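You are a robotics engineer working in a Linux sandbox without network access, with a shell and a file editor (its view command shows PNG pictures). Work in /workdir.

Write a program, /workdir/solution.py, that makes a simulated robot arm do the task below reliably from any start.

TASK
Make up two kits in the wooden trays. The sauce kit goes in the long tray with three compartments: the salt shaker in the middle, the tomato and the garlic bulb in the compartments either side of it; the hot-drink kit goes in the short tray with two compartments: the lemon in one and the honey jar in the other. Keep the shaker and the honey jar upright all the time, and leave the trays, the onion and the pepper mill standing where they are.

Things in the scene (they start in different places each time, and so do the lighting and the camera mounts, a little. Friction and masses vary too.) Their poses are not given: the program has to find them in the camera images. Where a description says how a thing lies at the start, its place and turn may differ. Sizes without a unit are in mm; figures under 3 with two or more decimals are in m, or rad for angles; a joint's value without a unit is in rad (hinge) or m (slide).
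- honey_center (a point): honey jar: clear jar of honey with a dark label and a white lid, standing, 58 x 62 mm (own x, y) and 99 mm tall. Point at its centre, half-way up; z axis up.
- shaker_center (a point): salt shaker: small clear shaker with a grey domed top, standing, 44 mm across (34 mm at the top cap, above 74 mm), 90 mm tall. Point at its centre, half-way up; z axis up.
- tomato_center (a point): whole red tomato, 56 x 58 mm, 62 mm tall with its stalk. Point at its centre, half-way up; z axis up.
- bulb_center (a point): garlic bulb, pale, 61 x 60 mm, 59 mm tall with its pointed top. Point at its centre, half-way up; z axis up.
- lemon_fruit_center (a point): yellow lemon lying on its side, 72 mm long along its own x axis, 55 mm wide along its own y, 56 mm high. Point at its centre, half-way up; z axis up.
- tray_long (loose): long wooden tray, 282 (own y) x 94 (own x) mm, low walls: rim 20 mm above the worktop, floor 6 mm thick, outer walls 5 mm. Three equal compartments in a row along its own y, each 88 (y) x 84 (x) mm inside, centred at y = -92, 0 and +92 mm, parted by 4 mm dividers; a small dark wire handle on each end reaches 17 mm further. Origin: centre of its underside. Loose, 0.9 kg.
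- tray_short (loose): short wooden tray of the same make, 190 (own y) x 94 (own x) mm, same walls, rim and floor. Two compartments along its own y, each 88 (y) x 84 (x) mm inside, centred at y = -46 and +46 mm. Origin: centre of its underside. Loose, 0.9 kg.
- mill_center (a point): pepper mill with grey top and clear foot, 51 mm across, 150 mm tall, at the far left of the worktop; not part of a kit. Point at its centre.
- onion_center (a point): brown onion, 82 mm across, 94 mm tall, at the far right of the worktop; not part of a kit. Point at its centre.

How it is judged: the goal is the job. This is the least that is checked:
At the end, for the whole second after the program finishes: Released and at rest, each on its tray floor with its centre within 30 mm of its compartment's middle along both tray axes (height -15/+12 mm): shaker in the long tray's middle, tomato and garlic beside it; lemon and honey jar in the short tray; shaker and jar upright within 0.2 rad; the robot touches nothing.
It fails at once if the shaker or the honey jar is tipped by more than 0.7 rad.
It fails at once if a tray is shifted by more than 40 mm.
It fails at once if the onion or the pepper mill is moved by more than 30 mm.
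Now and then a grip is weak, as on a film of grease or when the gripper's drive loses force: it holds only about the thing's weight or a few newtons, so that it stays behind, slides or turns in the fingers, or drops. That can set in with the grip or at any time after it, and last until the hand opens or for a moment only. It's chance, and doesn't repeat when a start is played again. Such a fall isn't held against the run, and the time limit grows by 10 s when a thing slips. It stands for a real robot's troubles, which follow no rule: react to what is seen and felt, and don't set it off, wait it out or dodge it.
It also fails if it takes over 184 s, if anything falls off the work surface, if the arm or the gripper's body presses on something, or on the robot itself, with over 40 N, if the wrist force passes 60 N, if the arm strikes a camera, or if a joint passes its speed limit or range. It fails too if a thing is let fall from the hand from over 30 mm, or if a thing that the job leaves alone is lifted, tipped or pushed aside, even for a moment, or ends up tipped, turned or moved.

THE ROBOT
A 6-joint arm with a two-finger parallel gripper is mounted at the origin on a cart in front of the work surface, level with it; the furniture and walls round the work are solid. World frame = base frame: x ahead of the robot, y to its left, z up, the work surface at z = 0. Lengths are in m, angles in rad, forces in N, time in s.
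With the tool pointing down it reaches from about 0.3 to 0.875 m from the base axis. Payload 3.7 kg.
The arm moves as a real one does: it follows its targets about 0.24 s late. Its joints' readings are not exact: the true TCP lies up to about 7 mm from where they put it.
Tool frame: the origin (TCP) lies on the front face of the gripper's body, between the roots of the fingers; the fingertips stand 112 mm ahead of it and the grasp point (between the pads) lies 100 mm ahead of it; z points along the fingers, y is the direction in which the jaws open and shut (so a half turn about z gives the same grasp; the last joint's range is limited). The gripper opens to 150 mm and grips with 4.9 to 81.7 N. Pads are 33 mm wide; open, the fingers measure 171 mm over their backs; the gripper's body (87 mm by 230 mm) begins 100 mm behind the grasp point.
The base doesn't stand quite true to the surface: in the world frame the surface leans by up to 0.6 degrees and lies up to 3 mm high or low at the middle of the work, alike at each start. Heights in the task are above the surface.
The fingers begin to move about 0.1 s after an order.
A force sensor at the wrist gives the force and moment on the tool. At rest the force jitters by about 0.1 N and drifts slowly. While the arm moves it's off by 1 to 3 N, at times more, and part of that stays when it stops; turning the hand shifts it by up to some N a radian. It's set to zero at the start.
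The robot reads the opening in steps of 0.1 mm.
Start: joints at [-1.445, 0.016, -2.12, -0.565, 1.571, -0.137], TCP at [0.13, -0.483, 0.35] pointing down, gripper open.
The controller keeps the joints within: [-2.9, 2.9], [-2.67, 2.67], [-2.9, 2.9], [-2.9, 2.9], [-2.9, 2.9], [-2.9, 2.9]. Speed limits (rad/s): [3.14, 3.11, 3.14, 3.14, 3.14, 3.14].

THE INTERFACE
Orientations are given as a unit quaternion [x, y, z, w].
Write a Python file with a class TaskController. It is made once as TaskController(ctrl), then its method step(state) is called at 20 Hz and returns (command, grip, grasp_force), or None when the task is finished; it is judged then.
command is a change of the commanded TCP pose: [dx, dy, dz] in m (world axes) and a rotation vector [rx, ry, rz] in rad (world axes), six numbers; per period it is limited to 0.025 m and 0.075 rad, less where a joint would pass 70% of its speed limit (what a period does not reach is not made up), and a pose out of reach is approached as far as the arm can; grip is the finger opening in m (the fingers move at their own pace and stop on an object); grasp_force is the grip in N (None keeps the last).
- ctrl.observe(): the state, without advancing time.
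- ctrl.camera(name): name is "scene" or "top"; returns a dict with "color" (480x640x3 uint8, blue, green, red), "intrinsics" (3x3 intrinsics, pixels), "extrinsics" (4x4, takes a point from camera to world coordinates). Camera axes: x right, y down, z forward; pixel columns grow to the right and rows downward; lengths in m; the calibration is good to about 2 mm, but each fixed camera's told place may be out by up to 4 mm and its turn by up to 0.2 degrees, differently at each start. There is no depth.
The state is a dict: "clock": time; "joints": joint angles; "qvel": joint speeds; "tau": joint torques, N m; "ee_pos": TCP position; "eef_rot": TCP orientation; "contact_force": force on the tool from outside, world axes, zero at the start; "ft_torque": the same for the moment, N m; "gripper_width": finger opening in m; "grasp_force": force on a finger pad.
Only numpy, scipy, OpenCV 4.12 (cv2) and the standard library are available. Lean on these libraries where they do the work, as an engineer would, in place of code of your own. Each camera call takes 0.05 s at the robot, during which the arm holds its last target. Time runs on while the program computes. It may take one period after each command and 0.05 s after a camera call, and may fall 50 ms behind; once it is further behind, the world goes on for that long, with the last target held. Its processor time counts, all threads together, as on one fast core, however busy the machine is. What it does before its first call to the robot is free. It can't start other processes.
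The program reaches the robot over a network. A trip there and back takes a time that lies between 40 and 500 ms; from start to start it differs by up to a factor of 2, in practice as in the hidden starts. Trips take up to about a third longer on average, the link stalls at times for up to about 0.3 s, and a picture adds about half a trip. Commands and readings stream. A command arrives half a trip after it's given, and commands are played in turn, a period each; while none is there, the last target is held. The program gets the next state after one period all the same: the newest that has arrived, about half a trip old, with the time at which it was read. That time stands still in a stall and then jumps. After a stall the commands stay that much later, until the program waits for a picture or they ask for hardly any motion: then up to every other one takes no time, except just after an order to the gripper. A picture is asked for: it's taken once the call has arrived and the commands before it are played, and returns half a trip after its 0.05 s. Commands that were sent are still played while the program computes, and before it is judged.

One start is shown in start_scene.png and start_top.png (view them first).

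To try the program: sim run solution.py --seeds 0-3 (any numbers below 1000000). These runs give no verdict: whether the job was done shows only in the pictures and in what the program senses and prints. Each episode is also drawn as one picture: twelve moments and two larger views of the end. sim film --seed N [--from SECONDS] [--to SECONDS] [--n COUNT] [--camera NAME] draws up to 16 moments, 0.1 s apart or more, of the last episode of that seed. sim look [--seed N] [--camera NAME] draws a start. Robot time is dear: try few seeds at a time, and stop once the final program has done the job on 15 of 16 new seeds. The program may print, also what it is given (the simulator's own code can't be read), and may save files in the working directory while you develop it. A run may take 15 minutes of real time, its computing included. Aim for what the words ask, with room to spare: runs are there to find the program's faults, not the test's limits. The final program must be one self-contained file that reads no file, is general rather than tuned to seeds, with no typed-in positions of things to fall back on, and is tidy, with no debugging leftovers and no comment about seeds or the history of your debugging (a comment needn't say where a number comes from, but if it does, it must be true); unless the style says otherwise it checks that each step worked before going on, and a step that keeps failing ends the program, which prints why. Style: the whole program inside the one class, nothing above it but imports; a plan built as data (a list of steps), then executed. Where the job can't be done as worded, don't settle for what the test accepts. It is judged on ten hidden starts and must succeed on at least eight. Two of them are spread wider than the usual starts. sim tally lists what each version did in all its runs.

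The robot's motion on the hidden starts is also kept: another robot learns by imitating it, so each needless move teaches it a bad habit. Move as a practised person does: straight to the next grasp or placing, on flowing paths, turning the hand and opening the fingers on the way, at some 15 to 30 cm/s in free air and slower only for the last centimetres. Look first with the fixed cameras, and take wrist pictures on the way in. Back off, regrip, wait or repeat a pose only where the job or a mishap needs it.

View /workdir/start_scene.png

View /workdir/start_top.png

```bash
cd /workdir; ls -la; sim --help; nproc; python3 -V
```

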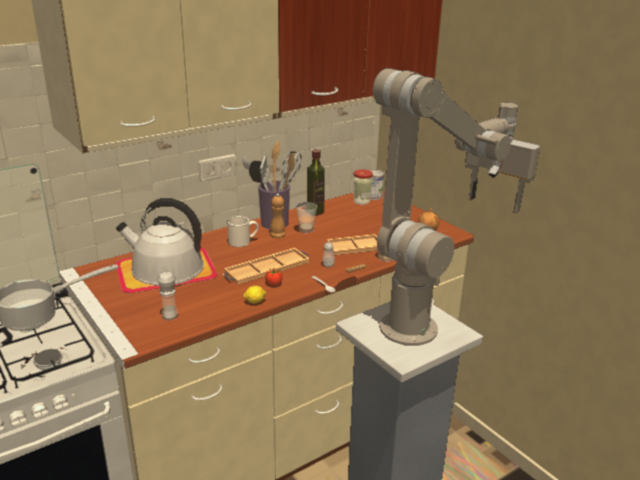

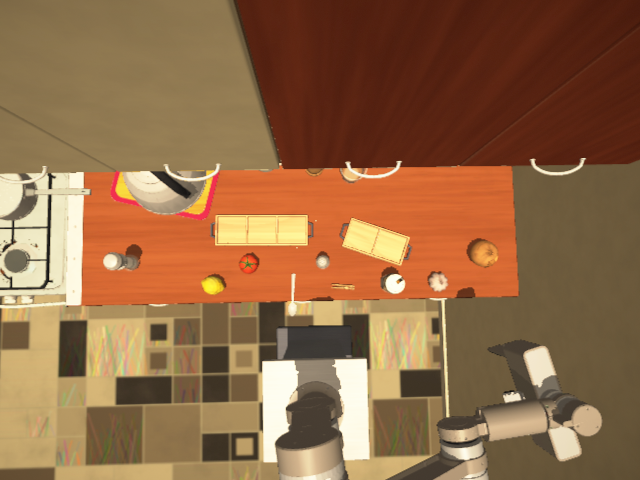

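```text
total 656
drwxr-xr-x  3 agent agent   4096 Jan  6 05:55 .
drwxr-xr-x 23 root  root    4096 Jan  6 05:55 ..
drwxr-xr-x  2 agent agent   4096 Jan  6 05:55 pics
-rw-r--r--  1 agent agent 341294 Jan  1  1970 start_scene.png
-rw-r--r--  1 agent agent 314417 Jan  1  1970 start_top.png
usage: sim [-h] {run,look,film,tally} ...

positional arguments:
  {run,look,film,tally}

options:
  -h, --help            show this help message and exit
4
Python 3.13.15
```

```bash
cd /workdir; for c in run look film tally; do sim $c --help; done; ls pics; python3 -c "import cv2,scipy,numpy;print(cv2.__version__,scipy.__version__,numpy.__version__)"; pip list 2>/dev/null; sim tally
```

```text
usage: sim run [-h] [--seeds SEEDS] [--film] program

positional arguments:
  program

options:
  -h, --help     show this help message and exit
  --seeds SEEDS
  --film
usage: sim look [-h] [--seed SEED] [--camera CAMERA]

options:
  -h, --help       show this help message and exit
  --seed SEED
  --camera CAMERA
usage: sim film [-h] [--seed SEED] [--from START] [--to STOP] [--n N]
                [--camera CAMERA]

options:
  -h, --help       show this help message and exit
  --seed SEED
  --from START
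  --to STOP
  --n N
  --camera CAMERA
usage: sim tally [-h] [program]

positional arguments:
  program

options:
  -h, --help  show this help message and exit
4.12.0 1.16.1 2.3.5
no runs yet
```

```bash
cd /workdir; for s in 0 1 2 3; do sim look --seed $s --camera top;  done; sim look --seed 1; ls -la pics; python3 -c "
import cv2
for n in ['top','scene']:
    im=cv2.imread(f'start_{n}.png')
    c=im[150:330,60:540] if n=='top' else im[140:380,80:500]
    cv2.imwrite(f'/tmp/z_{n}.png',cv2.resize(c,None,fx=3.5,fy=3.5,interpolation=cv2.INTER_CUBIC))
"
```

View /tmp/z_top.png

View /tmp/z_scene.png

```text
picture: /workdir/pics/look_1.png
picture: /workdir/pics/look_2.png
picture: /workdir/pics/look_3.png
picture: /workdir/pics/look_4.png
picture: /workdir/pics/look_5.png
total 1580
drwxr-xr-x 2 agent agent   4096 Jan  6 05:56 .
drwxr-xr-x 3 agent agent   4096 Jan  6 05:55 ..
-rw-r--r-- 1 agent agent 307833 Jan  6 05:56 look_1.png
-rw-r--r-- 1 agent agent 315461 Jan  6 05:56 look_2.png
-rw-r--r-- 1 agent agent 319606 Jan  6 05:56 look_3.png
-rw-r--r-- 1 agent agent 309353 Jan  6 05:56 look_4.png
-rw-r--r-- 1 agent agent 341576 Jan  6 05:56 look_5.png
```

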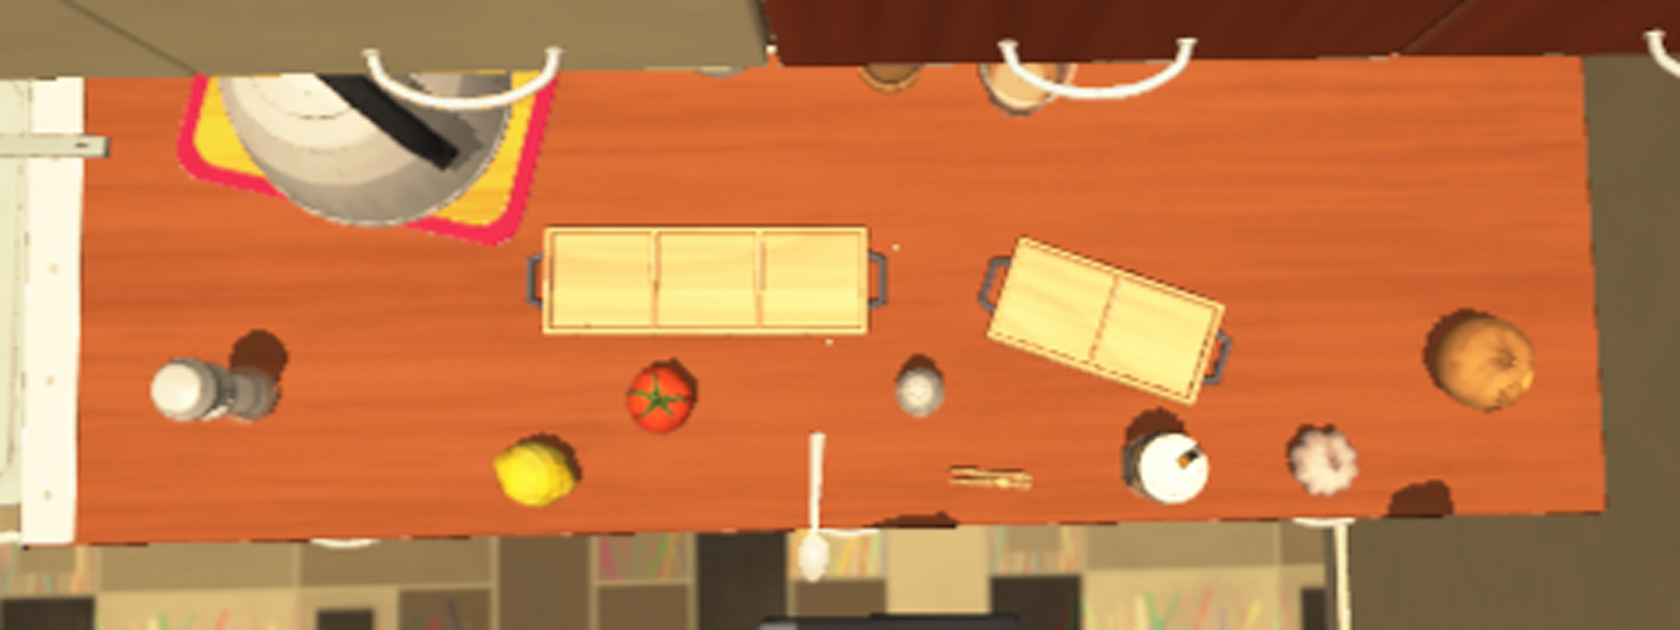

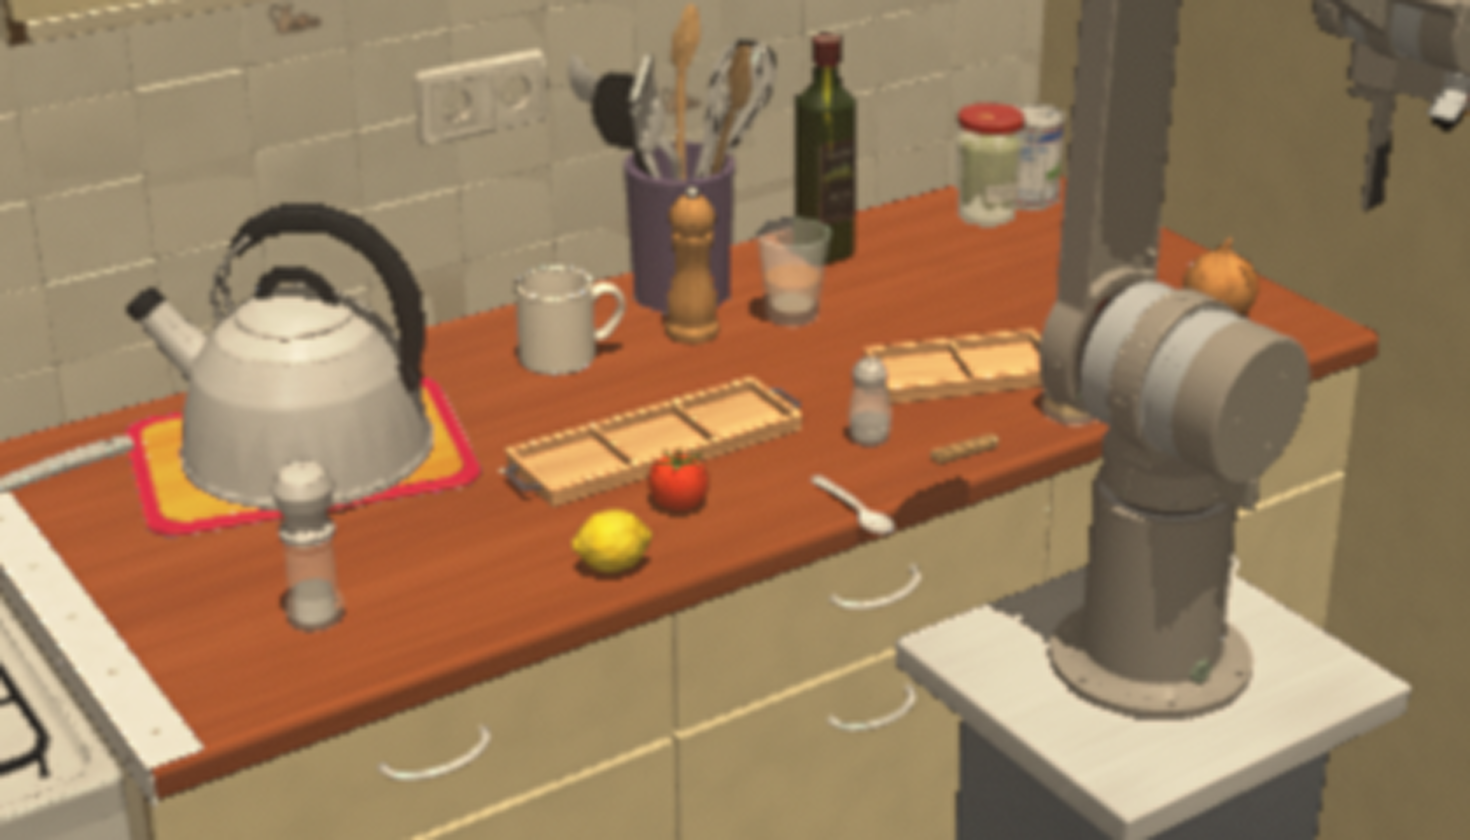

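```bash
cd /workdir; mkdir -p looks; for s in $(seq 0 23); do for c in top scene; do p=$(sim look --seed $s --camera $c | awk '{print $2}'); mv $p looks/${c}_$s.png; done; done; python3 -c "
import cv2,numpy as np
for k in range(2):
  ims=[cv2.resize(cv2.imread(f'looks/top_{s}.png')[150:330,60:560],None,fx=1.7,fy=1.7,interpolation=cv2.INTER_CUBIC) for s in range(12*k,12*k+12)]
  cv2.imwrite(f'/tmp/m{k}.png',np.vstack([np.hstack(ims[i:i+2]) for i in range(0,12,2)]))
"; sim tally
```

View /tmp/m0.png

View /tmp/m1.png

```text
no runs yet
```

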